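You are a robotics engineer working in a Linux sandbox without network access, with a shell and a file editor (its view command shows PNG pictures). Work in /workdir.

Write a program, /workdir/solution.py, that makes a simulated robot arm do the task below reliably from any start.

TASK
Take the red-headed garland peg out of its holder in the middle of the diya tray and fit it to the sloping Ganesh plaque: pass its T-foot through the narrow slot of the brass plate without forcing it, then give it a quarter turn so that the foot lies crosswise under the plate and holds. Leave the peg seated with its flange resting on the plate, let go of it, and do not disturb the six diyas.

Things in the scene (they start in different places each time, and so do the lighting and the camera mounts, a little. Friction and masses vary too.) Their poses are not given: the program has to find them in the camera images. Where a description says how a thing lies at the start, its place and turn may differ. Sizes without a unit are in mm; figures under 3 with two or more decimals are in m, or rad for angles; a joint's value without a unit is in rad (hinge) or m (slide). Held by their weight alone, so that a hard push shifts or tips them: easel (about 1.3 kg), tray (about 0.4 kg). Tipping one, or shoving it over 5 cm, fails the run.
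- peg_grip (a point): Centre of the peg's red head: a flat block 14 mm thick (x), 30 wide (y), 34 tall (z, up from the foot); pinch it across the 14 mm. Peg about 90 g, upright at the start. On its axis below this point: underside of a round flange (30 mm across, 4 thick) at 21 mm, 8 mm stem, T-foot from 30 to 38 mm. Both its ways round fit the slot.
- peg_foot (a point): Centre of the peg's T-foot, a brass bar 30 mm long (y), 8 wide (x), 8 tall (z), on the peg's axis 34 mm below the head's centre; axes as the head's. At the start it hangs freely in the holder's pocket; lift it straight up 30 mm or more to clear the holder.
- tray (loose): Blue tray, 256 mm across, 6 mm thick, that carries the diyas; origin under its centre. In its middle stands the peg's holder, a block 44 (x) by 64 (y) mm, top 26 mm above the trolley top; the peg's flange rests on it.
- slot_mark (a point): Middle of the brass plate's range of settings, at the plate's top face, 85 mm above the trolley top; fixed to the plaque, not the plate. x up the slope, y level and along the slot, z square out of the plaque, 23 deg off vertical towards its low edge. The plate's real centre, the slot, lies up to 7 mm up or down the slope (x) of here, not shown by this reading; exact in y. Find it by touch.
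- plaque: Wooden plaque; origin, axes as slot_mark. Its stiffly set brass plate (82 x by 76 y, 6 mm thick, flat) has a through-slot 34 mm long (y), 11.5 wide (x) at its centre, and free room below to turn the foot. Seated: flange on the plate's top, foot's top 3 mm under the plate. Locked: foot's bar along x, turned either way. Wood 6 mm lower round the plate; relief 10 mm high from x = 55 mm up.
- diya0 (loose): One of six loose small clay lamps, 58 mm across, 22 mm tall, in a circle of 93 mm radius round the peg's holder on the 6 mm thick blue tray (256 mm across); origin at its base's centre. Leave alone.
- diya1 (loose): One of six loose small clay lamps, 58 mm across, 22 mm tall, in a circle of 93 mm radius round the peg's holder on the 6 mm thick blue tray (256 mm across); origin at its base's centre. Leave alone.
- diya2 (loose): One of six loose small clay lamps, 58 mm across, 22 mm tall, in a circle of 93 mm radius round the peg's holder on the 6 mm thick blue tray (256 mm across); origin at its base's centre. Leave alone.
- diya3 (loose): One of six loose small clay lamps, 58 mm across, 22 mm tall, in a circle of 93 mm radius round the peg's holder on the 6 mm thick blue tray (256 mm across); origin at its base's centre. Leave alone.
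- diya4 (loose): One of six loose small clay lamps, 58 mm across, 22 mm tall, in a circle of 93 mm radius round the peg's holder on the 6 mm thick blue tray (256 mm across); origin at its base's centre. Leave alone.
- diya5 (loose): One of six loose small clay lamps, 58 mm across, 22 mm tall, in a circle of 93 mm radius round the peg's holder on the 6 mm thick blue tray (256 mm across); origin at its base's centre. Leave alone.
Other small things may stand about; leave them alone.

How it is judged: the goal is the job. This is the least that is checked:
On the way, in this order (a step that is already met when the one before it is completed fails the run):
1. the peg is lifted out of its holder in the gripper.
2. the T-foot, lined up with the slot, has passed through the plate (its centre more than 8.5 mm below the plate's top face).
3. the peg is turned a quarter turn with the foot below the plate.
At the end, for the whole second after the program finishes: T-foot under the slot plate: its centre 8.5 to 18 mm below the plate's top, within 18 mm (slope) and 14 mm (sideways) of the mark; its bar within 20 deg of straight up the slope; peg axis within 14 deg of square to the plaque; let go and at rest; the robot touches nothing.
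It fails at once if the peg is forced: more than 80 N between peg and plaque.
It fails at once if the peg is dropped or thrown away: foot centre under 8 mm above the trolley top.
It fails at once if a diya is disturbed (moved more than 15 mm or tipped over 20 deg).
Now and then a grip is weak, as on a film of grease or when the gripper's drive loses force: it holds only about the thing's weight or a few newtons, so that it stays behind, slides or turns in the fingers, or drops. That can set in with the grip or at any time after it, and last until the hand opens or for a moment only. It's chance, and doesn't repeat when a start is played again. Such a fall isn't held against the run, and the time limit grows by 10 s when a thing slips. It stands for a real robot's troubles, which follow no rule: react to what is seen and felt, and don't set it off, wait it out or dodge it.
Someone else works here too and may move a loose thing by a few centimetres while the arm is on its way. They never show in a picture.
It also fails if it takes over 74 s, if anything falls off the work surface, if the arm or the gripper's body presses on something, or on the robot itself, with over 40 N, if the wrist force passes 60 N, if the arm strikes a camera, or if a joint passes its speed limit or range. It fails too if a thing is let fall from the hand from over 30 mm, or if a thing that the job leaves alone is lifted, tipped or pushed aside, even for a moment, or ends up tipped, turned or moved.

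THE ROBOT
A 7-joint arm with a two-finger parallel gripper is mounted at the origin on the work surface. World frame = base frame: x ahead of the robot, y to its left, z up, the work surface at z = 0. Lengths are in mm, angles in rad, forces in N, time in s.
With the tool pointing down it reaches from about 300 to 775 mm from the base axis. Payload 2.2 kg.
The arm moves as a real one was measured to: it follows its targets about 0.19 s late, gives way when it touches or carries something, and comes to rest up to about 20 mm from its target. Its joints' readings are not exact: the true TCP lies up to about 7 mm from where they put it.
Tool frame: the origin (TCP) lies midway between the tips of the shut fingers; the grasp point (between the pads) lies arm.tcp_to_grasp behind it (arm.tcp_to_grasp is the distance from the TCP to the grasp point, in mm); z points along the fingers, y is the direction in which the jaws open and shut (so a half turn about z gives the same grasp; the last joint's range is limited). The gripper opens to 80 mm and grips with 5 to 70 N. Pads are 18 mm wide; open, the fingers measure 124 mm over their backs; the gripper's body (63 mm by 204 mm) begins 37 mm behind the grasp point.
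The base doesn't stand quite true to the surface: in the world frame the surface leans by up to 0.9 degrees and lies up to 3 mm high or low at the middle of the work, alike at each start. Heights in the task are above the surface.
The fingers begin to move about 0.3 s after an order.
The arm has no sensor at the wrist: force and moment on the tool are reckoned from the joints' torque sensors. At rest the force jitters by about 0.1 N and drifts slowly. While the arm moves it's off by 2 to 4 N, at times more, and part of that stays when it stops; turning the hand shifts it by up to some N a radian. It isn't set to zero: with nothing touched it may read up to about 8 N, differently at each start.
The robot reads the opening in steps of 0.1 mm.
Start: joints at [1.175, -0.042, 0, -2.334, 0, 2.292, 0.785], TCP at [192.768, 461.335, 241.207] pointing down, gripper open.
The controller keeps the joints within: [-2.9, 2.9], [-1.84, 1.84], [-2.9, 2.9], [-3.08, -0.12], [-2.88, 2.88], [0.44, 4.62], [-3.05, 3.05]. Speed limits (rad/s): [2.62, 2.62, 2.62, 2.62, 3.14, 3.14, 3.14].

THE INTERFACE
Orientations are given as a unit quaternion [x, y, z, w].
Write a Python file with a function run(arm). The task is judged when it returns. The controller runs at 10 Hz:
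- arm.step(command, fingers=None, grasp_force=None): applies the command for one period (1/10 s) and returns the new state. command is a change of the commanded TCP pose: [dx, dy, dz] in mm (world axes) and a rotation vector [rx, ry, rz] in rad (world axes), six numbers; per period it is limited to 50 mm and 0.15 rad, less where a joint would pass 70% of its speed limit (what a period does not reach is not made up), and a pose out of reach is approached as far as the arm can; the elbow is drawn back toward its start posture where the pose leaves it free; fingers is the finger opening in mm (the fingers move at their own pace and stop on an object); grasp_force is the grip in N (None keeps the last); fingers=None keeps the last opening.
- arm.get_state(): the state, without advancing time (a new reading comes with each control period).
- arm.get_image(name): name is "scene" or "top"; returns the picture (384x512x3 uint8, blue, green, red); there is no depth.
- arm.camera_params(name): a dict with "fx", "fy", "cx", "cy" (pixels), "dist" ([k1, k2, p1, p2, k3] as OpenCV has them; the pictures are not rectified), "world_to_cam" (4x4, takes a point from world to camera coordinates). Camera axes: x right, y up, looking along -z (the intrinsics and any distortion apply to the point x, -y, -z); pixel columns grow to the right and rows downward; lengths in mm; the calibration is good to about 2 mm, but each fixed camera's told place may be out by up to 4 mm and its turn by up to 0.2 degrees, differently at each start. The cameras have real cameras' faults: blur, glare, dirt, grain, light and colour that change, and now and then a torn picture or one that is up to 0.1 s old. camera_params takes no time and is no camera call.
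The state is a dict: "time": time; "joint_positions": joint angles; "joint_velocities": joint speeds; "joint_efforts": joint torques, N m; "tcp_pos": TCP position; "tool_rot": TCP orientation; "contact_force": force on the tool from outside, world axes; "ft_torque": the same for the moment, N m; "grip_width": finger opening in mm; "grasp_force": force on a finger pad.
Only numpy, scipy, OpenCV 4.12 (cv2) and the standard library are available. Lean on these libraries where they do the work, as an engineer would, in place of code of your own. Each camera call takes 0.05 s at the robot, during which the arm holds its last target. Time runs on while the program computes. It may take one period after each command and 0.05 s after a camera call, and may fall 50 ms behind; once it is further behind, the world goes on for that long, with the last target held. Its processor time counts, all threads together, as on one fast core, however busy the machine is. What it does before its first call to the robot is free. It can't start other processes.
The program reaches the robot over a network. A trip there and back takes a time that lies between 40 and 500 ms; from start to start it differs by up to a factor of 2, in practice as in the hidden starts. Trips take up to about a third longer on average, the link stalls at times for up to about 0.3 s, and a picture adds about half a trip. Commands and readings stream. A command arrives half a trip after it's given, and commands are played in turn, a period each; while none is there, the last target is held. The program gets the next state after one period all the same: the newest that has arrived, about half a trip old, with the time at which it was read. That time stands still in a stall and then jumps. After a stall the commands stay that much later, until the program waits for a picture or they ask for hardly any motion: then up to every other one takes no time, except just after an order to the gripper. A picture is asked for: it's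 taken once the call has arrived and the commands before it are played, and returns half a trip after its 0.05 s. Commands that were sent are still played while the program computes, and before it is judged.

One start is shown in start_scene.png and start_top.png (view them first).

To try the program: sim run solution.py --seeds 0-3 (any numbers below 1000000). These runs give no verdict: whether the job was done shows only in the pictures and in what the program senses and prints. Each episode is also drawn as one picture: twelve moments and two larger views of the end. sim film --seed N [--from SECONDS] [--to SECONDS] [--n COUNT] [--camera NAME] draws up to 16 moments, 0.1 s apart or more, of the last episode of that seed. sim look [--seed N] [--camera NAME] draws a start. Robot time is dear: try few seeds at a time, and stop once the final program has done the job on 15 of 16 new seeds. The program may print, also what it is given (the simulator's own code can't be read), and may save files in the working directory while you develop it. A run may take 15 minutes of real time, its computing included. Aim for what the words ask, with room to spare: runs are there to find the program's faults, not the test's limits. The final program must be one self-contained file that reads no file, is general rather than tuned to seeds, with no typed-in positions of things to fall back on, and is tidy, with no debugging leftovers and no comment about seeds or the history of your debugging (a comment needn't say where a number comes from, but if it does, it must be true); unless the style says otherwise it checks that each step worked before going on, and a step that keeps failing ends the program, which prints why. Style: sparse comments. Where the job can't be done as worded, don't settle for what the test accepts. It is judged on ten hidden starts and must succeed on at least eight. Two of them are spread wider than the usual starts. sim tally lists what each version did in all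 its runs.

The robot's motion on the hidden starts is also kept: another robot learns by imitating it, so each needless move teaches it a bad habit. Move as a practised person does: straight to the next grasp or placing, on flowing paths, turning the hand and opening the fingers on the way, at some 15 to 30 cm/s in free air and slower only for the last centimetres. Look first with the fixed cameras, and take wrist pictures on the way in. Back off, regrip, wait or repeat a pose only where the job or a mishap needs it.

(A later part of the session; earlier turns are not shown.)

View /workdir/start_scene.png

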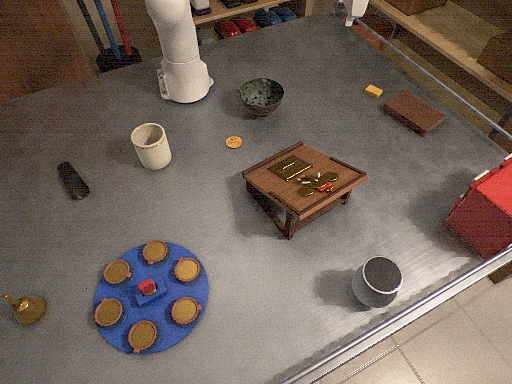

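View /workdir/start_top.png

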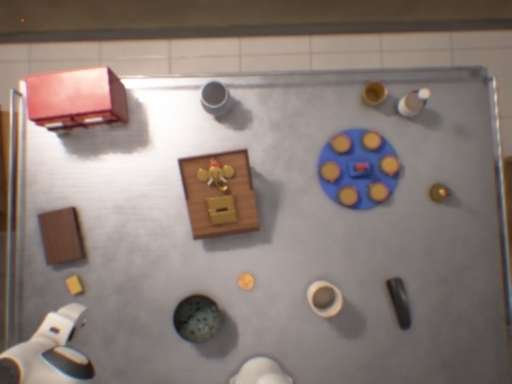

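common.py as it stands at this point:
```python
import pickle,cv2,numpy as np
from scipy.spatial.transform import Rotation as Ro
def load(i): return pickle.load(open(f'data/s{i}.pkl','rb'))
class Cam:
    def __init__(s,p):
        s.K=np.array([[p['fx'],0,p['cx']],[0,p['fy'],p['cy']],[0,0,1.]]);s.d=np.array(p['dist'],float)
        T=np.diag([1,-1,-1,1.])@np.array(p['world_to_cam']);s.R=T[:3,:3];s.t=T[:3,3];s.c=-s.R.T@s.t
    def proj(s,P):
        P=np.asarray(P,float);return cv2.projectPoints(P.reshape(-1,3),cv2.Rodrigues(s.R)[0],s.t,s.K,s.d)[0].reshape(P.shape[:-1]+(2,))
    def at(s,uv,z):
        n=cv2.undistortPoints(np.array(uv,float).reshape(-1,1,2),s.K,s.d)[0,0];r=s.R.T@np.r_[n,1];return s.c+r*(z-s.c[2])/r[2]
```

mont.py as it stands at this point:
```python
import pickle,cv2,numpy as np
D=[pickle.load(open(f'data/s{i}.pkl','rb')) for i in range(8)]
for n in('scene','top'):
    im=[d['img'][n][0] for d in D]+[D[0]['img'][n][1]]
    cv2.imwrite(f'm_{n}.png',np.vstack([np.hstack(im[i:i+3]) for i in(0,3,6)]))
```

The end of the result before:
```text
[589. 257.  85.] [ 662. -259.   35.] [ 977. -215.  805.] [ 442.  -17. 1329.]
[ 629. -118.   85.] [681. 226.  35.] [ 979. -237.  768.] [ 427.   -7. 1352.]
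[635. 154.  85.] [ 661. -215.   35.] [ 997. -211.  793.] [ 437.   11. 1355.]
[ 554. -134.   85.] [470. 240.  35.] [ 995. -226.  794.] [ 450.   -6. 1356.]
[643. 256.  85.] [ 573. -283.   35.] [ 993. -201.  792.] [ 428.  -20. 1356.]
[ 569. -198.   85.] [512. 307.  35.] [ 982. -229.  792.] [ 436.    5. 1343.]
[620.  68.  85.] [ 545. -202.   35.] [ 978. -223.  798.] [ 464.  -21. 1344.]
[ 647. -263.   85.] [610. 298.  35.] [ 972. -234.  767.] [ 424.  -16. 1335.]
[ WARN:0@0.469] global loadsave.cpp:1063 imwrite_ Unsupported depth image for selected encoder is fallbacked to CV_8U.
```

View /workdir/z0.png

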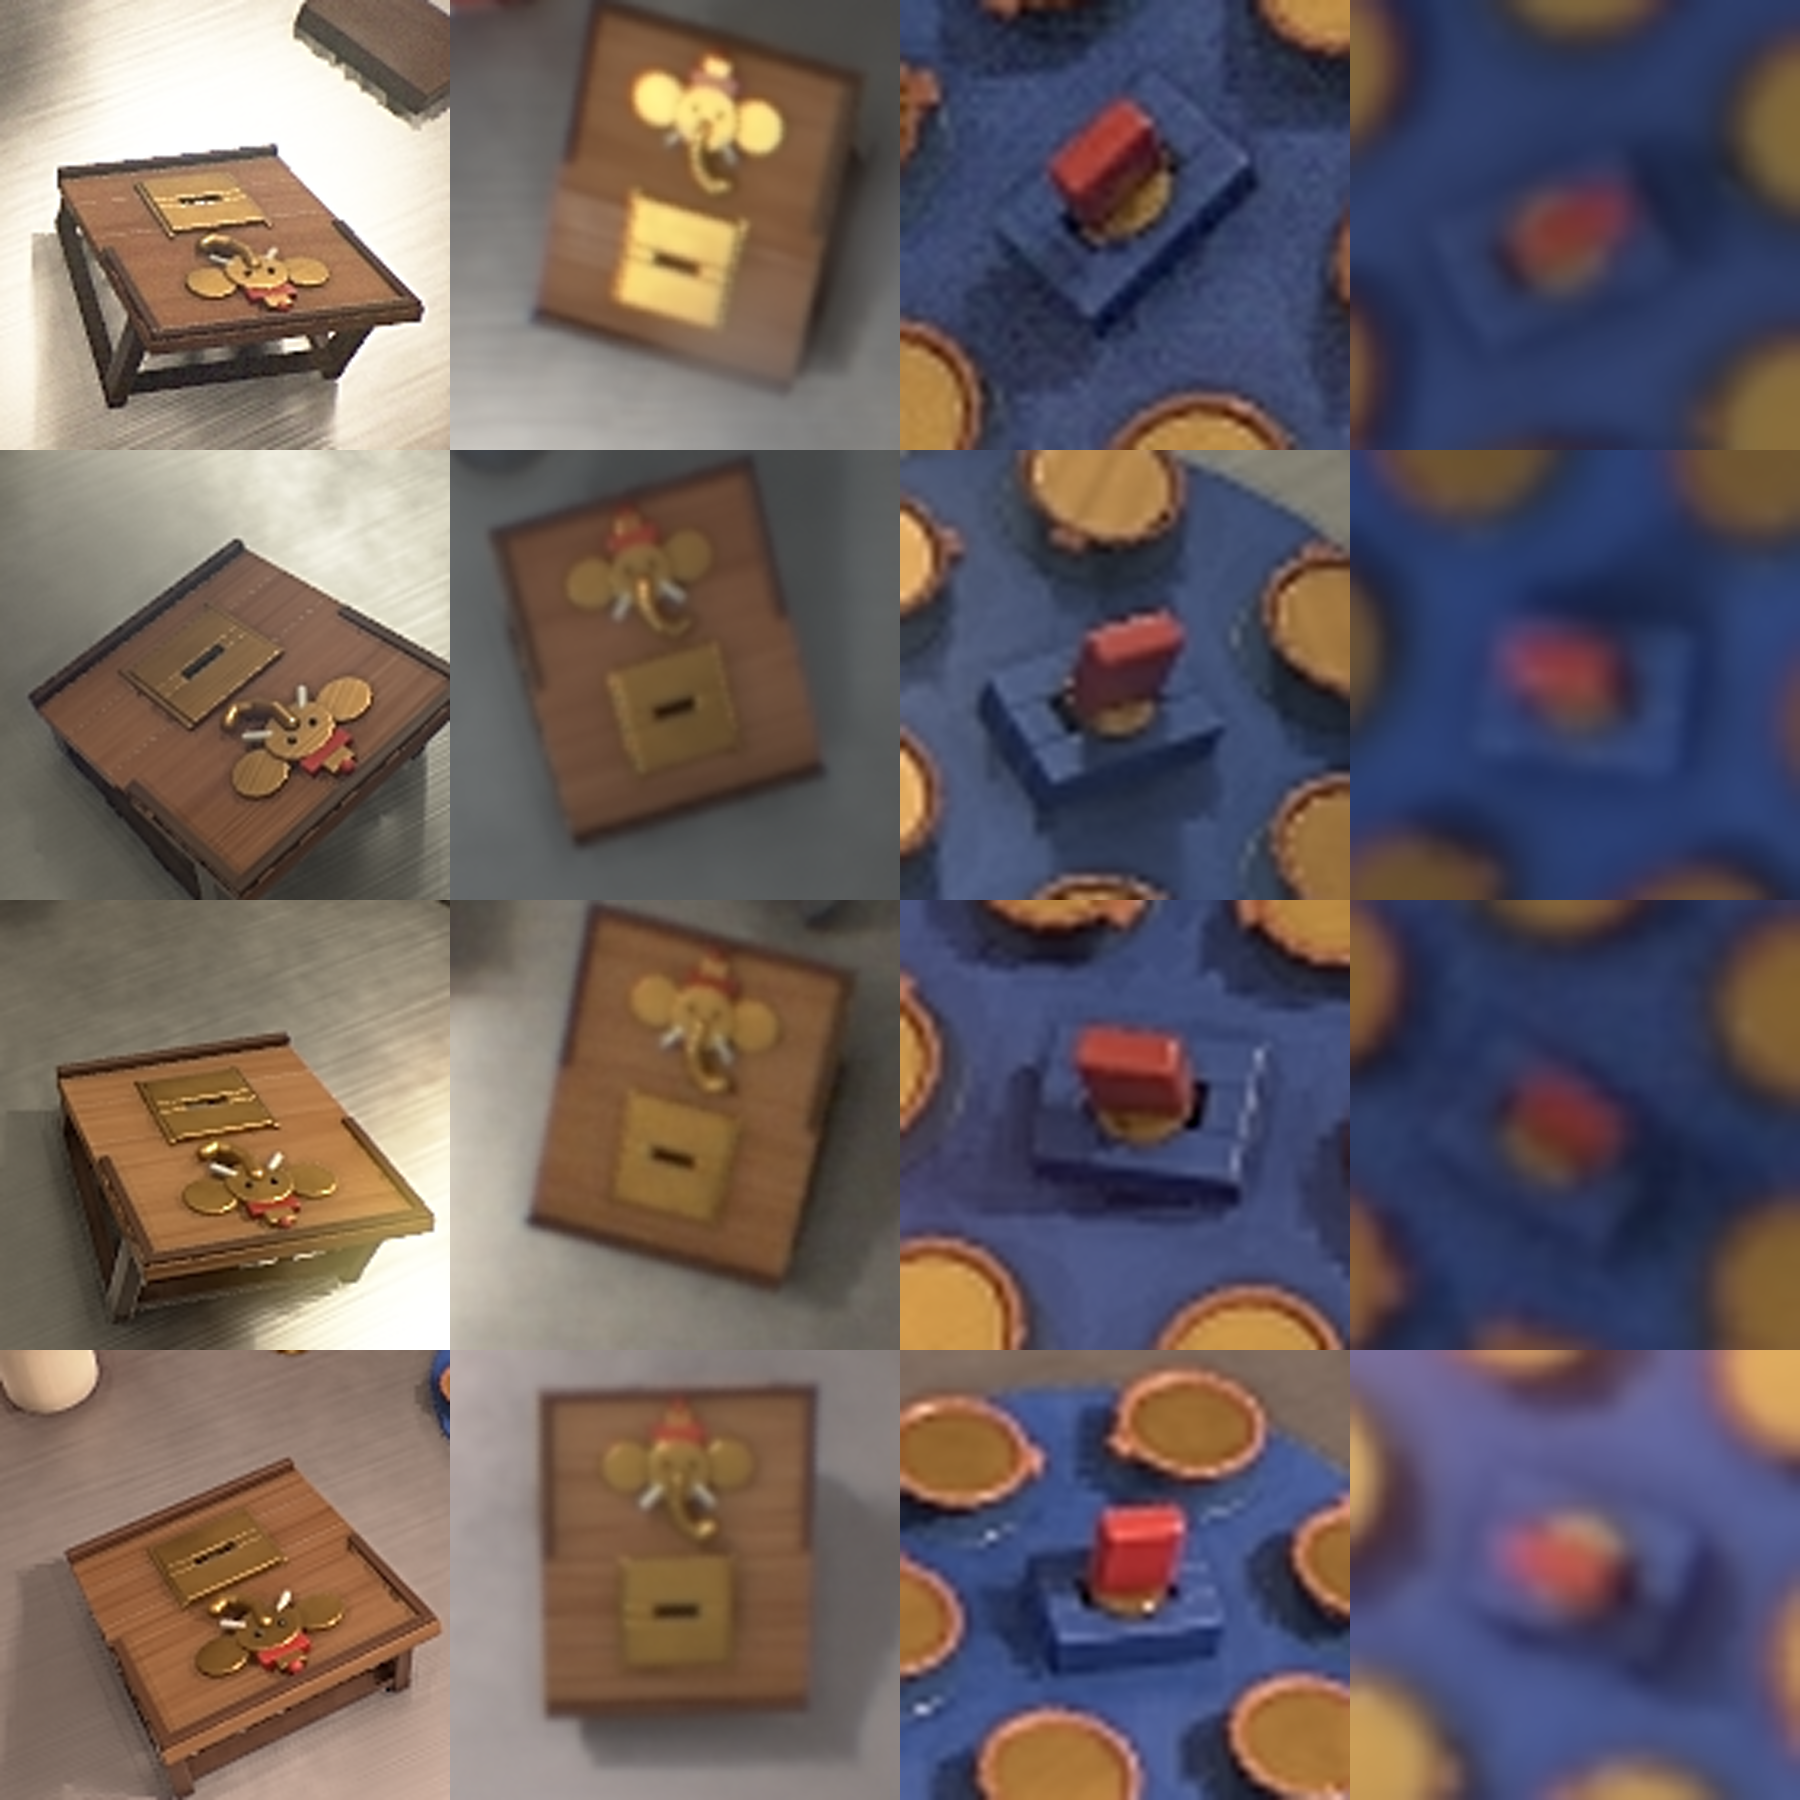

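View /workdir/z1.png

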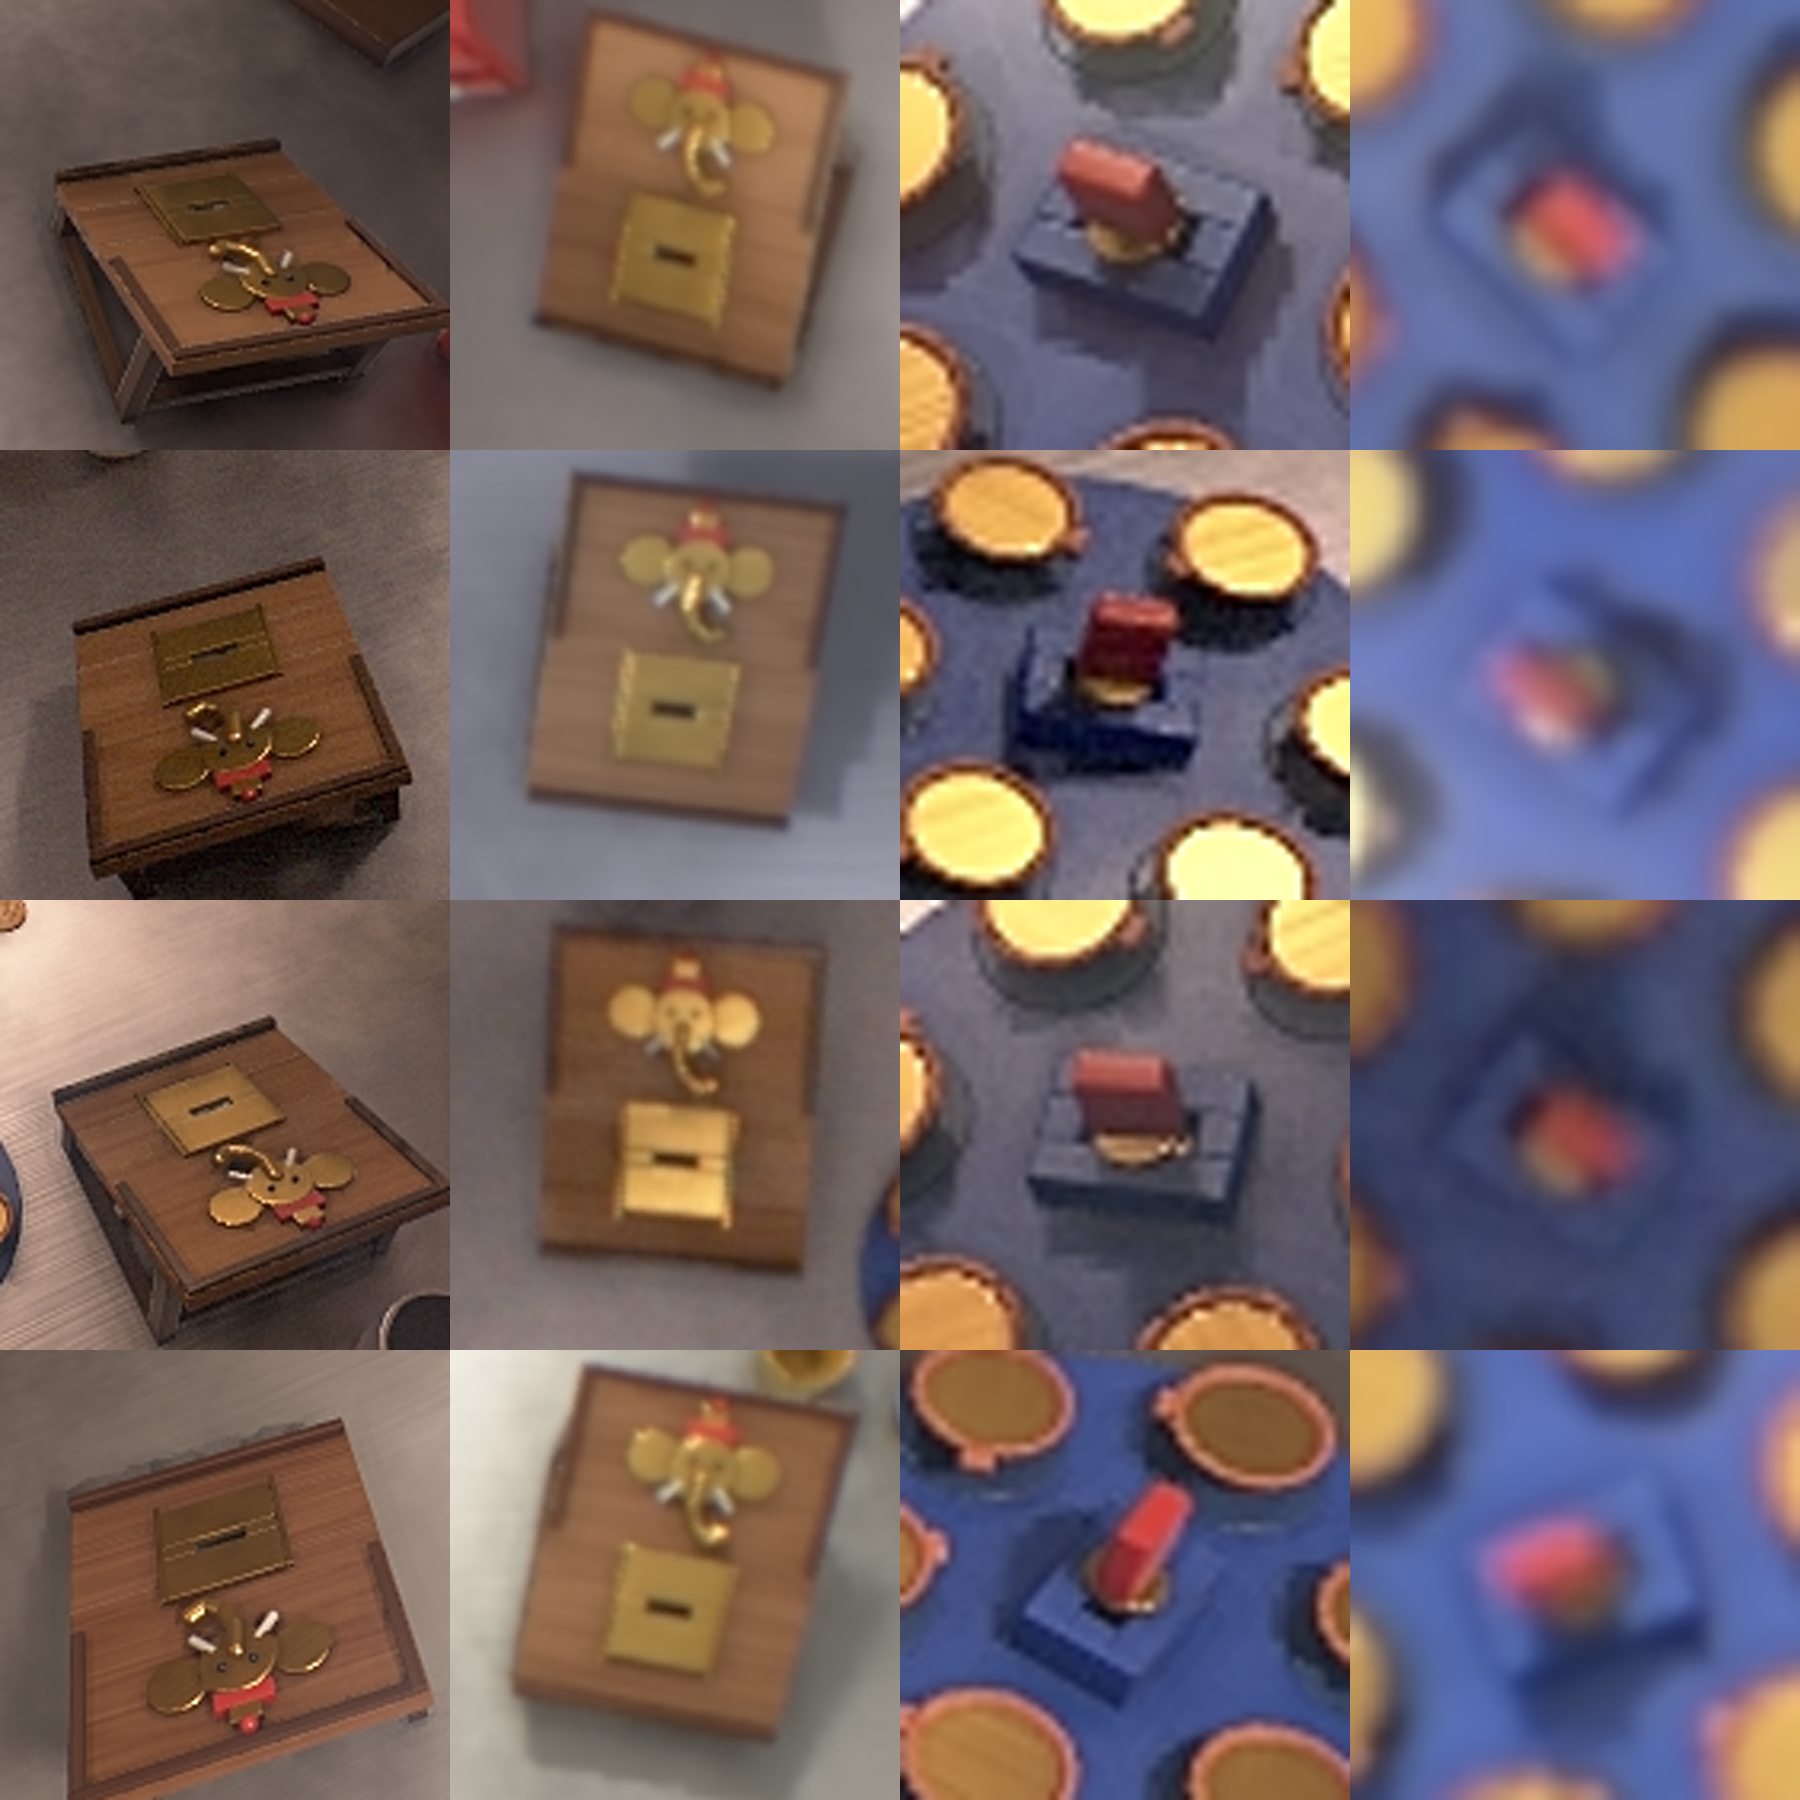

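```bash
cd /workdir; cat > f.py <<'E'
from common import *
pl=[(158,179),(290,164),(196,163),(301,185),(168,161),(315,181),(223,169),(345,160)]
yw=[-14,15,-12,1,-14,-7,-3,-11]
rows=[]
for i in range(8):
    d=load(i);C={n:Cam(d['cam'][n]) for n in d['cam']}
    p=C['top'].at(pl[i],85);R=Ro.from_euler('ZY',[yw[i],-23],degrees=True).as_matrix()
    X,Y=np.meshgrid(np.arange(190,-110,-1.),np.arange(130,-130,-1.),indexing='ij')
    P=p+X[...,None]*R[:,0]+Y[...,None]*R[:,1]
    r=[]
    for n in C:
        im=d['img'][n][0].astype(np.float32)
        g=np.median(im[100:330:3,100:420:3].reshape(-1,3),0);im=im*g.mean()/g
        uv=C[n].proj(P).astype(np.float32);o=cv2.remap(im,uv,None,cv2.INTER_LINEAR)
        b,g,rr=cv2.split(o+5);s=b+g+rr
        f1=(rr-b)/s;f2=(2*g-rr-b)/s
        print(i,n,'plate',f1[210:220,120:140].mean().round(2),f2[210:220,120:140].mean().round(2),(g/rr)[210:220,120:140].mean().round(2),'wood',f1[170:210,55:75].mean().round(2),f2[170:210,55:75].mean().round(2),(g/rr)[170:210,55:75].mean().round(2))
        r+=[o,cv2.merge([f1*600]*3),cv2.merge([f2*600+100]*3)]
    rows.append(np.hstack(r))
cv2.imwrite('z0.png',np.vstack(rows[:4]).clip(0,255).astype('u1'));cv2.imwrite('z1.png',np.vstack(rows[4:]).clip(0,255).astype('u1'))
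E
python3 f.py
```

View /workdir/z0.png

View /workdir/z1.png

```text
0 scene plate 0.1 0.04 0.91 wood 0.1 -0.03 0.84
0 top plate 0.18 0.1 0.9 wood 0.13 -0.02 0.81
1 scene plate 0.12 0.01 0.87 wood 0.08 -0.04 0.84
1 top plate 0.23 0.05 0.79 wood 0.19 -0.04 0.74
2 scene plate 0.25 0.08 0.8 wood 0.19 -0.0 0.78
2 top plate 0.23 0.07 0.82 wood 0.19 -0.01 0.77
3 scene plate 0.24 0.1 0.84 wood 0.19 0.01 0.79
3 top plate 0.23 0.08 0.83 wood 0.19 -0.02 0.76
4 scene plate 0.22 0.08 0.84 wood 0.19 -0.02 0.75
4 top plate 0.24 0.1 0.84 wood 0.2 -0.0 0.77
5 scene plate 0.31 0.16 0.84 wood 0.2 0.01 0.79
5 top plate 0.22 0.09 0.85 wood 0.18 -0.0 0.79
6 scene plate 0.18 0.07 0.87 wood 0.16 -0.0 0.8
6 top plate 0.2 0.12 0.91 wood 0.21 -0.0 0.76
7 scene plate 0.2 0.05 0.82 wood 0.16 -0.02 0.78
7 top plate 0.23 0.07 0.82 wood 0.18 -0.03 0.75
```

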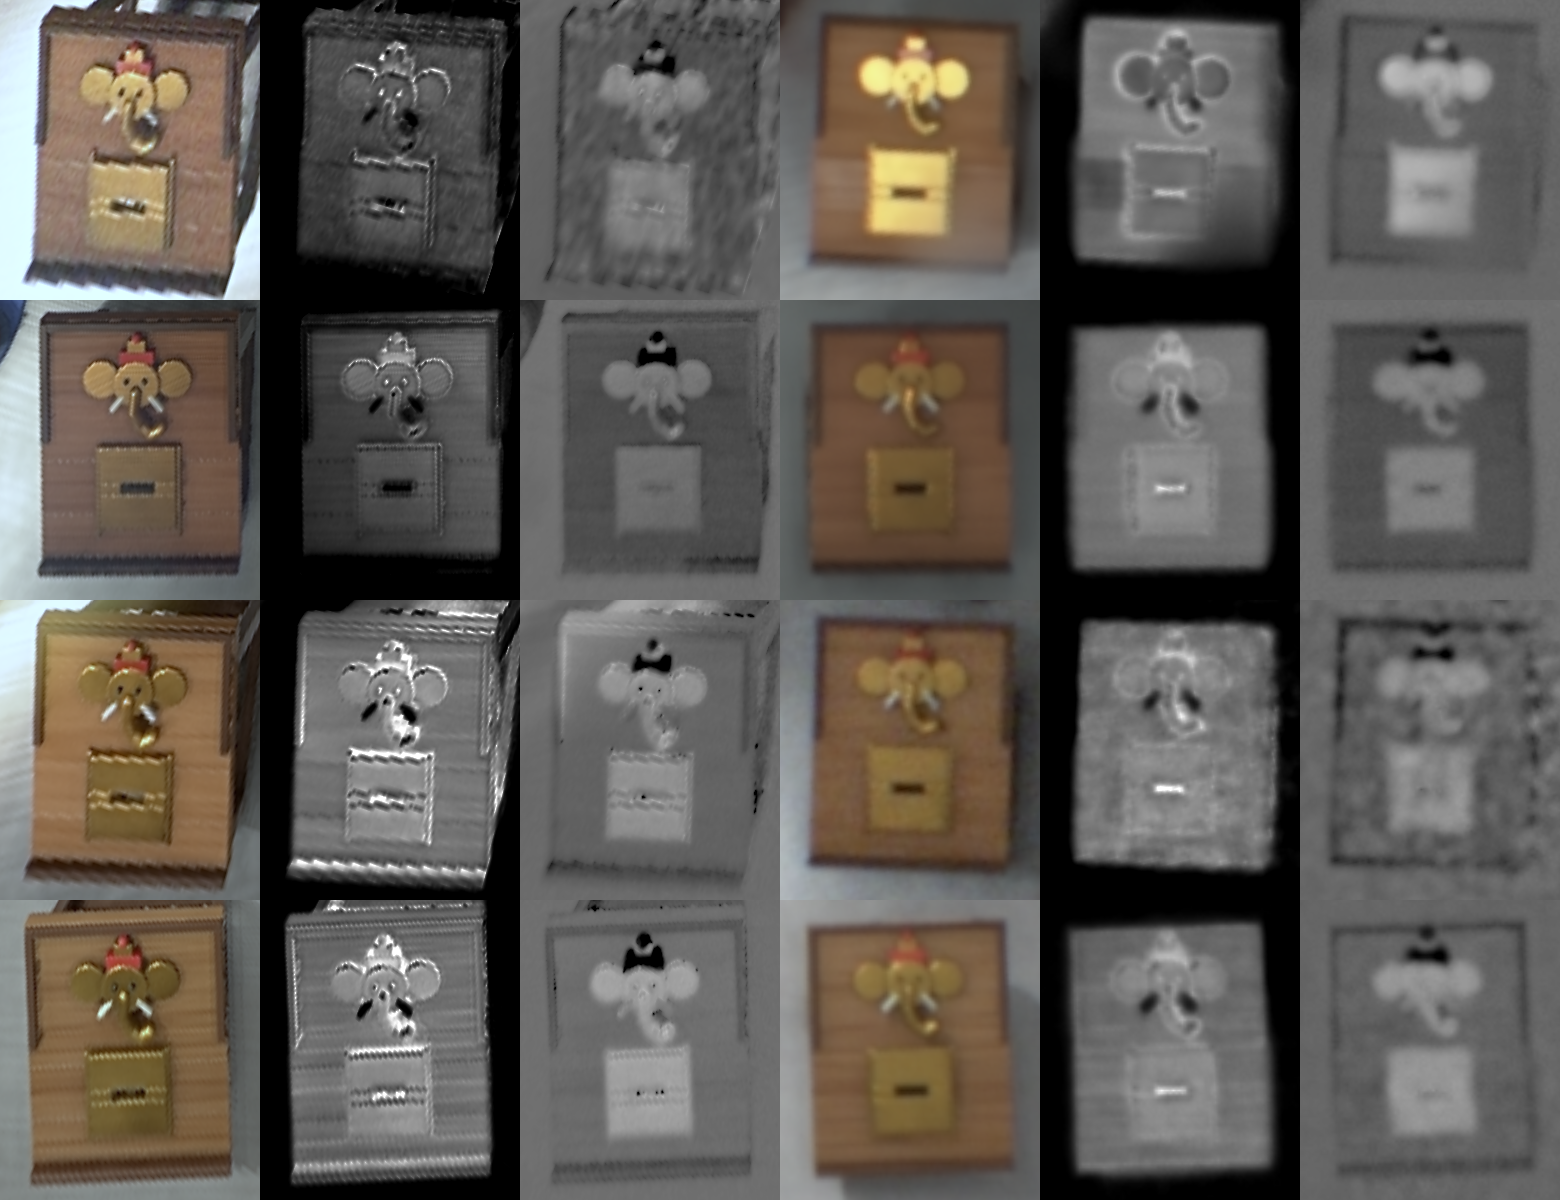

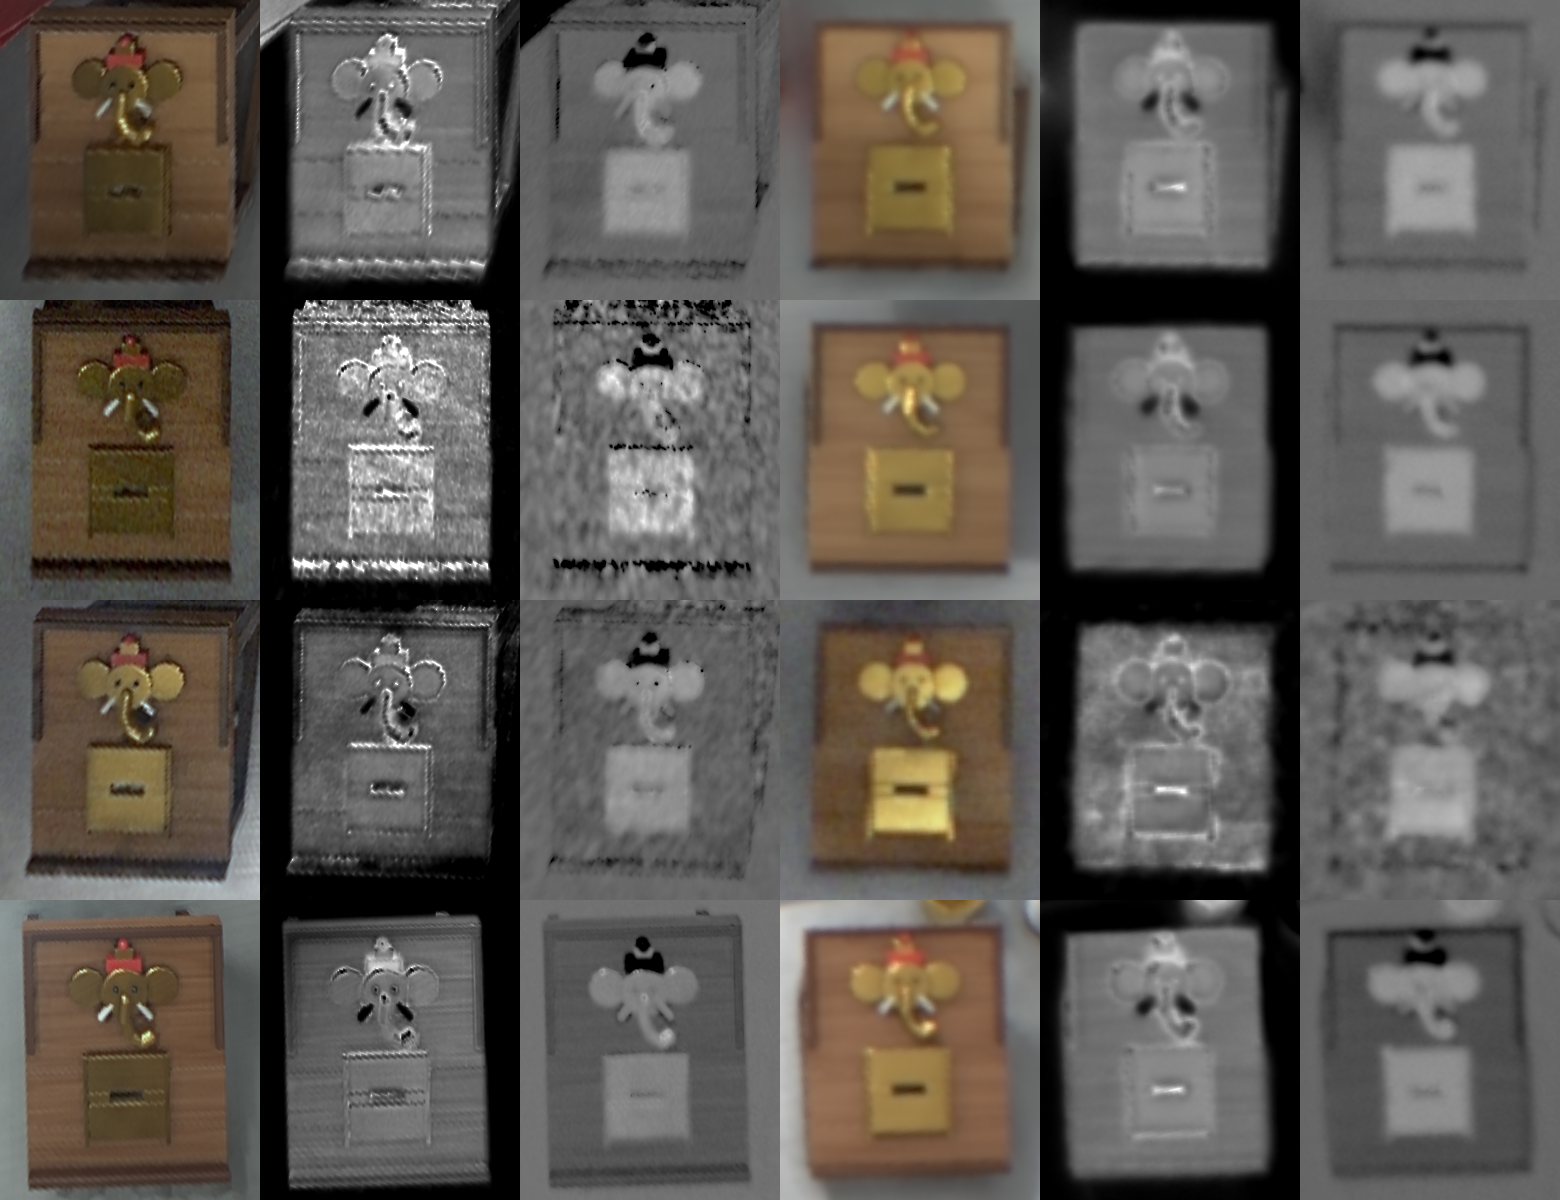

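```bash
cd /workdir; cat > vision.py <<'E'
"""Takes the garland peg from its holder and locks it in the plaque's slot. Units: mm, rad, N, s."""
import itertools

import cv2
import numpy as np
from scipy.optimize import least_squares
from scipy.spatial.transform import Rotation
from scipy.special import expit

cv2.setNumThreads(1)

UP = np.array([0.0, 0.0, 1.0])
SLOPE = np.radians(23)
SLOT_HEIGHT = 85.0
TRAY_RADIUS = 128.0
TRAY_TOP = 6.0
HEAD_HEIGHT = 47.0
HEAD = np.array(list(itertools.product((-7.0, 7.0), (-15.0, 15.0), (-17.0, 17.0))))


class Failure(Exception):
    pass


def rot(axes, angles):
    return Rotation.from_euler(axes, angles).as_matrix()


def plaque_axes(yaw):
    return rot("ZY", [yaw, -SLOPE])


# ---------------------------------------------------------------- vision

class View:
    """One white-balanced picture with its camera model."""

    def __init__(self, arm, name):
        p = arm.camera_params(name)
        self.K = np.array([[p["fx"], 0, p["cx"]], [0, p["fy"], p["cy"]], [0, 0, 1]])
        self.dist = np.asarray(p["dist"], float)
        T = np.diag([1.0, -1, -1, 1]) @ np.asarray(p["world_to_cam"])
        self.R, self.t = T[:3, :3], T[:3, 3]
        self.rvec = cv2.Rodrigues(self.R)[0]
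        self.eye = -self.R.T @ self.t
        self.blur = 0.9 if name == "top" else 0.5
        image = arm.get_image(name).astype(np.float32)
        grey = np.median(image[96:-64:4, 96:-96:4].reshape(-1, 3), axis=0) + 1
        b, g, r = (c * float(grey.mean() / m) + 8 for c, m in zip(cv2.split(image), grey))
        self.light = b + g + r
        self.warm = (r - b) / self.light
        self.yellow = (2 * g - r - b) / self.light
        self.red = (r - g - 1.5 * np.maximum(g - b, 0)) / self.light

    def project(self, points):
        points = np.asarray(points, float).reshape(-1, 3)
        return cv2.projectPoints(points, self.rvec, self.t, self.K, self.dist)[0][:, 0]

    def ray(self, pixel):
        xy = cv2.undistortPoints(np.array([[pixel]], float), self.K, self.dist)[0, 0]
        d = self.R.T @ np.r_[xy, 1]
        return d / np.linalg.norm(d)

    def at_height(self, pixel, z):
        d = self.ray(pixel)
        return self.eye + d * (z - self.eye[2]) / d[2]

    def rectify(self, feature, origin, axes, xs, ys):
        """Resamples a feature on a plane's grid: columns along its x, rows along its y."""
        corner = origin + axes @ [xs[0], ys[0], 0]
        H = np.c_[self.R @ axes[:, :2] * (xs[1] - xs[0]), self.R @ corner + self.t]
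        maps = cv2.initUndistortRectifyMap(self.K, self.dist, np.linalg.inv(H), np.eye(3),
                                           (len(xs), len(ys)), cv2.CV_32FC1)
        return cv2.remap(feature, *maps, cv2.INTER_LINEAR, borderMode=cv2.BORDER_REPLICATE)


def span(half, step):
    return np.arange(-half, half + step / 2, step)


def rectangle(x, y, half_x, half_y, soft=1.5):
    return expit((half_x - abs(x)) / soft) * expit((half_y - abs(y)) / soft)


def disc(x, y, radius, soft=1.5):
    return expit((radius - np.hypot(x, y)) / soft)


def match(image, template):
    return cv2.matchTemplate(image, template.astype(np.float32), cv2.TM_CCOEFF_NORMED)


def peak(scores, step):
    """Best score and its offset from the middle of the score map."""
    _, best, _, where = cv2.minMaxLoc(scores)
    return best, np.r_[(np.array(where) - (np.array(scores.shape[::-1]) - 1) / 2) * step, 0]


def work_map(view, feature, z, step):
    middle = np.array([560.0, 0, z])
    return middle, view.rectify(feature, middle, np.eye(3), span(420, step), span(660, step))


def find_plaque_roughly(top):
    step = 6
    middle, yellow = work_map(top, top.yellow.clip(-0.08, 0.1), SLOT_HEIGHT + 20, step)
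    _, warm = work_map(top, top.warm.clip(0, 0.1), SLOT_HEIGHT + 20, step)
    gx, gy = np.meshgrid(span(114, step), span(114, step))
    rim = len(gx) // 2
    wooden = cv2.blur(warm, (25, 25))[rim:-rim, rim:-rim] / 0.1
    found = []
    for yaw in np.radians(np.arange(-180, 180, 10)):
        x = (gx * np.cos(yaw) + gy * np.sin(yaw)) / np.cos(SLOPE) + 50
        y = gy * np.cos(yaw) - gx * np.sin(yaw)
        plate = rectangle(x, y, 42, 42, 3)
        face = np.maximum(disc(x - 112, abs(y) - 36, 18, 3), disc(x - 106, y, 21, 3))
        trunk, crown = rectangle(x - 70, y + 6, 16, 7, 3), rectangle(x - 136, y, 9, 17, 3)
        score, offset = peak(match(yellow, plate + face + trunk - crown) * wooden, step)
        found.append((score, yaw, middle + offset - 50 * plaque_axes(yaw)[:, 0]))
    return max(found, key=lambda f: f[0])


def edge_skew(view, centre, yaw):
    """Angle by which the plaque's straight edges miss the axes of the given yaw."""
    patch = view.rectify(np.log(view.light), centre, plaque_axes(yaw), span(144, 2) + 44, span(114, 2))
    patch = cv2.GaussianBlur(patch, (0, 0), 1.5)
    gradient = cv2.Scharr(patch, -1, 1, 0) + 1j * cv2.Scharr(patch, -1, 0, 1)
    x, y = np.meshgrid(span(144, 2) + 44, span(114, 2))
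    relief = (x > 50) & (x < 156) & (abs(y) < 64)
    skew = np.angle(gradient ** 4) / 4
    weight = abs(gradient) ** 1.5 * np.exp(-(skew / 0.2) ** 2) * ~relief
    return float((weight * skew).sum() / weight.sum())


def find_slot(view, centre, yaw, reach):
    axes, step = plaque_axes(yaw), 0.5
    x, y = np.meshgrid(span(52, step), span(52, step))
    wide = span(52 + reach, step)
    plate = match(view.rectify(view.yellow.clip(-0.1, 0.15), centre - 2 * axes[:, 2], axes, wide, wide),
                  rectangle(x, y, 42, 42))
    x, y = np.meshgrid(span(24, step), span(28, step))
    slot = match(view.rectify(view.light, centre, axes, span(24 + reach, step), span(28 + reach, step)),
                 -rectangle(x, y, 5.75, 17))
    score, offset = peak(0.7 * plate + 0.3 * slot * max(slot.max(), 0) ** 2, step)
    return score, centre + axes @ offset


def find_plaque(top, scene):
    """The slot's centre and the plaque's axes, or None."""
    score, yaw, centre = find_plaque_roughly(top)
    for _ in range(5):
        yaw += 1.2 * edge_skew(top, centre, yaw)
    score, centre = find_slot(top, centre, yaw, 18)
    if score < 0.6:
        return None
    centre = top.at_height(top.project(centre)[0], SLOT_HEIGHT)
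    score2, other = find_slot(scene, centre, yaw, 18)
    other = scene.at_height(scene.project(other)[0], SLOT_HEIGHT)
    return score,score2,centre,other,yaw


def fit_head(views, pose_of, guess):
    """Fits the red head's outline in the views; pose_of(parameters, view index) gives centre and axes."""
    patches = []
    for i, view in enumerate(views):
        u, v = view.project(pose_of(guess, i)[0])[0].round()
        red = cv2.getRectSubPix(view.red, (33, 33), (u, v))
        full = max(0.7 * np.sort(red, axis=None)[-20], 0.06)
        pixels = np.stack(np.meshgrid(span(16, 1) + u, span(16, 1) + v), -1).reshape(-1, 2)
        patches.append((pixels, (red.ravel() / full).clip(0, 1)))

    def residual(q):
        out = []
        for i, (view, (pixels, seen)) in enumerate(zip(views, patches)):
            centre, axes = pose_of(q, i)
            out.append(expit(inside(view.project(centre + HEAD @ axes.T), pixels) / view.blur * 1.5) - seen)
        return np.concatenate(out)

    fit = least_squares(residual, guess, x_scale="jac", max_nfev=12, ftol=1e-3)
    return 2 * fit.cost / max(sum((seen ** 2).sum() for _, seen in patches), 1), fit.x


def inside(corners, pixels):
    """Depth of pixels inside the convex outline of corners."""
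    hull = corners[cv2.convexHull(corners.astype(np.float32), returnPoints=False)[:, 0]]
    normals = (np.roll(hull, -1, 0) - hull) @ [[0, 1], [-1, 0]]
    normals /= np.linalg.norm(normals, axis=1)[:, None]
    return (pixels @ normals.T - (hull * normals).sum(1)).min(1)


def find_tray(top):
    step = 4
    middle, blue = work_map(top, (-top.warm).clip(0, 0.15), TRAY_TOP, step)
    x, y = np.meshgrid(span(148, step), span(148, step))
    score, offset = peak(match(blue, disc(x, y, TRAY_RADIUS) - 0.5 * (disc(x, y, 118) - disc(x, y, 68))), step)
    return score, middle + offset


def find_peg(top, scene):
    score, tray = find_tray(top)
    centre = np.r_[tray[:2], HEAD_HEIGHT]
    views, starts = (top, scene), []
    for view in views:
        red = view.rectify(view.red, centre, np.eye(3), span(30, 1), span(30, 1))
        starts += list((centre + peak(cv2.GaussianBlur(red.clip(0, 0.15), (0, 0), 8), 1)[1])[:2])
    def pose_of(q, i):
        return np.r_[q[2 * i:2 * i + 2], HEAD_HEIGHT], rot("Z", q[4])
    fits = [fit_head(views, pose_of, np.r_[starts, yaw]) for yaw in (-1.0, 0.05, 1.1)]
    return score,tray,fits
E
cat > tv.py <<'E'
from vision import *
import pickle,time,sys
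np.set_printoptions(precision=1,suppress=True)
class A:
    def __init__(s,d,k):s.d=d;s.k=k
    def camera_params(s,n):return s.d['cam'][n]
    def get_image(s,n):return s.d['img'][n][s.k]
for i in range(8):
  d=pickle.load(open(f'data/s{i}.pkl','rb'))
  for k in range(3):
    a=A(d,k);t=time.process_time();top,sc=View(a,'top'),View(a,'scene');t1=time.process_time()
    s,s2,c,o,yaw=find_plaque(top,sc);t2=time.process_time()
    ts,tr,f=find_peg(top,sc);t3=time.process_time();e,q=min(f,key=lambda f:f[0])
    y2=yaw
    for _ in range(6): y2+=edge_skew(sc,o,y2)
    print(i,f'{find_plaque_roughly(top)[0]:.2f} {s:.2f} {s2:.2f}',c[:2],(o-c)[:2],f'{np.degrees(yaw):.1f} {np.degrees(y2):.1f} | {ts:.2f}',tr[:2],q[:2]-tr[:2],q[2:4]-q[:2],f'{e:.2f}',np.degrees(q[4:]),np.degrees([x[1][4] for x in f]),f'{t1-t:.2f} {t2-t1:.2f} {t3-t2:.2f}')
E
python3 tv.py
```

```text
0 0.86 0.91 0.74 [587.2 257.7] [-9.6  1.5] -16.4 -18.5 | 0.63 [ 660. -256.] [-0.2 -0.5] [-12.  -1.] 0.11 [21.4] [14.9 19.2 21.4] 0.01 0.04 0.07
0 0.86 0.91 0.74 [587.2 257.7] [-9.7  1. ] -16.4 -17.7 | 0.64 [ 660. -256.] [-0.2 -0.5] [-12.5  -1. ] 0.12 [16.3] [12.5 16.3 17.7] 0.00 0.03 0.07
0 0.86 0.91 0.75 [587.2 257.7] [-9.2  1.5] -16.4 -17.6 | 0.64 [ 660. -256.] [-0.2 -0.4] [-12.3  -1.3] 0.12 [18.8] [13.7 18.8 21.2] 0.00 0.04 0.07
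1 0.75 0.93 0.82 [ 630.3 -117.4] [ 1.  -6.6] 15.4 15.2 | 0.66 [680. 228.] [ 0.7 -0.5] [ 1.8 -7.5] 0.11 [2.8] [-54.5   2.8  44.8] 0.00 0.04 0.05
1 0.75 0.93 0.82 [ 630.3 -117.4] [ 1.  -6.6] 15.4 15.2 | 0.65 [680. 228.] [ 0.8 -0.5] [ 1.7 -7.5] 0.11 [3.] [-55.5   3.   44.8] 0.00 0.04 0.05
1 0.75 0.93 0.82 [ 630.3 -117.4] [ 1.  -6.6] 15.3 15.1 | 0.65 [680. 228.] [ 0.7 -0.5] [ 1.7 -7.5] 0.11 [3.3] [-55.4   3.3  43.1] 0.00 0.04 0.06
2 0.79 0.91 0.65 [636.8 154.3] [-7.7  1.2] -14.1 -15.1 | 0.62 [ 660. -208.] [ 1.8 -3.8] [-8.1  5.1] 0.09 [-34.] [-34.  -32.2  49.7] 0.00 0.04 0.08
2 0.78 0.92 0.65 [636.8 154.3] [-7.6  1.7] -14.0 -15.1 | 0.63 [ 660. -208.] [ 2.1 -3.7] [-8.4  5. ] 0.08 [-34.] [-34.  -33.   47.4] 0.00 0.03 0.07
2 0.78 0.91 0.65 [636.7 153.8] [-7.5  2.1] -13.9 -15.2 | 0.63 [ 660. -208.] [ 2.5 -3.4] [-8.8  4.7] 0.08 [-33.8] [-33.8 -32.7  51.4] 0.00 0.04 0.08
3 0.89 0.96 0.71 [ 553.8 -134.6] [-1.8  2.7] 2.9 2.8 | 0.66 [468. 240.] [2.8 1.1] [0.8 1.4] 0.12 [-32.7] [-32.7 -30.1 140.2] 0.01 0.03 0.07
3 0.89 0.96 0.71 [ 553.8 -135.1] [-1.9  3.2] 3.1 2.9 | 0.66 [468. 240.] [2.6 1.1] [1.1 1.4] 0.13 [-32.7] [-32.7 -30.2 144. ] 0.00 0.04 0.07
3 0.90 0.95 0.71 [ 553.8 -134.6] [-1.8  2.7] 3.0 2.8 | 0.66 [468. 240.] [2.6 1. ] [1.1 1.5] 0.12 [-33.1] [-33.1 -30.6 143.7] 0.00 0.04 0.08
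4 0.86 0.93 0.68 [645.2 255.4] [-4.9  4.7] -15.1 -14.8 | 0.64 [ 572. -280.] [ 0.7 -1.1] [-3.   2.1] 0.09 [-48.9] [-50.  -48.9 107.4] 0.00 0.04 0.07
4 0.87 0.93 0.68 [645.1 254.9] [-4.8  5.2] -15.1 -14.7 | 0.64 [ 572. -280.] [ 0.7 -1. ] [-3.1  2.2] 0.09 [-49.9] [-49.9 -49.  106.5] 0.00 0.04 0.07
4 0.86 0.93 0.68 [645.2 255.4] [-4.9  4.7] -15.1 -14.6 | 0.64 [ 572. -280.] [ 0.7 -1. ] [-3.1  2.1] 0.10 [-48.9] [-49.7 -48.9 106.6] 0.00 0.04 0.08
5 0.90 0.95 0.60 [ 569.1 -196.7] [-4.  -1.5] -7.1 -7.6 | 0.66 [512. 308.] [-5.   3.3] [-2.  -1.1] 0.27 [-46.2] [-46.2 -32.5 102.1] 0.00 0.04 0.07
5 0.90 0.95 0.57 [ 569.1 -196.7] [-3.9 -0.5] -7.1 -7.8 | 0.66 [512. 308.] [-4.9  3.4] [-1.5 -2. ] 0.27 [-44.9] [-44.9 -39.3 118.9] 0.00 0.04 0.07
5 0.90 0.95 0.60 [ 569.1 -196.7] [-4.3 -1.4] -7.1 -7.6 | 0.66 [512. 308.] [-4.9  3.4] [-1.5 -2.1] 0.26 [-44.5] [-44.5 -37.  100.3] 0.00 0.03 0.07
6 0.85 0.86 0.83 [619.7  66.6] [-0.3  4.9] -4.4 -4.4 | 0.63 [ 540. -200.] [ 3.2 -0.9] [-1.4  4.1] 0.15 [-34.5] [-43.3 -34.5  52.2] 0.00 0.04 0.07
6 0.84 0.85 0.83 [618.9  65.9] [0.4 5.5] -4.4 -4.2 | 0.62 [ 540. -200.] [ 3.1 -1.4] [-1.4  4.2] 0.18 [-42.4] [-42.4 -35.1  52.8] 0.00 0.04 0.07
6 0.84 0.86 0.82 [619.7  66.6] [-0.4  4.9] -4.2 -4.3 | 0.64 [ 540. -200.] [ 3.6 -1. ] [-1.7  4. ] 0.13 [-33.1] [-42.5 -33.1  54.1] 0.00 0.03 0.07
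7 0.83 0.96 0.70 [ 647.6 -260.4] [-5.5  2.8] -9.2 -9.7 | 0.66 [608. 300.] [1.3 0.5] [-0.4  2.8] 0.10 [24.8] [-54.6  23.7  24.8] 0.00 0.04 0.05
7 0.83 0.96 0.71 [ 647.6 -260.4] [-5.4  3.3] -9.2 -9.7 | 0.66 [608. 300.] [1.3 0.5] [-0.4  2.8] 0.10 [24.7] [-54.7  23.6  24.7] 0.00 0.04 0.06
7 0.83 0.96 0.70 [ 647.6 -260.4] [-5.4  3.3] -9.2 -9.7 | 0.67 [608. 300.] [1.3 0.5] [-0.5  3. ] 0.10 [25.] [-54.6  23.7  25. ] 0.00 0.03 0.05
```

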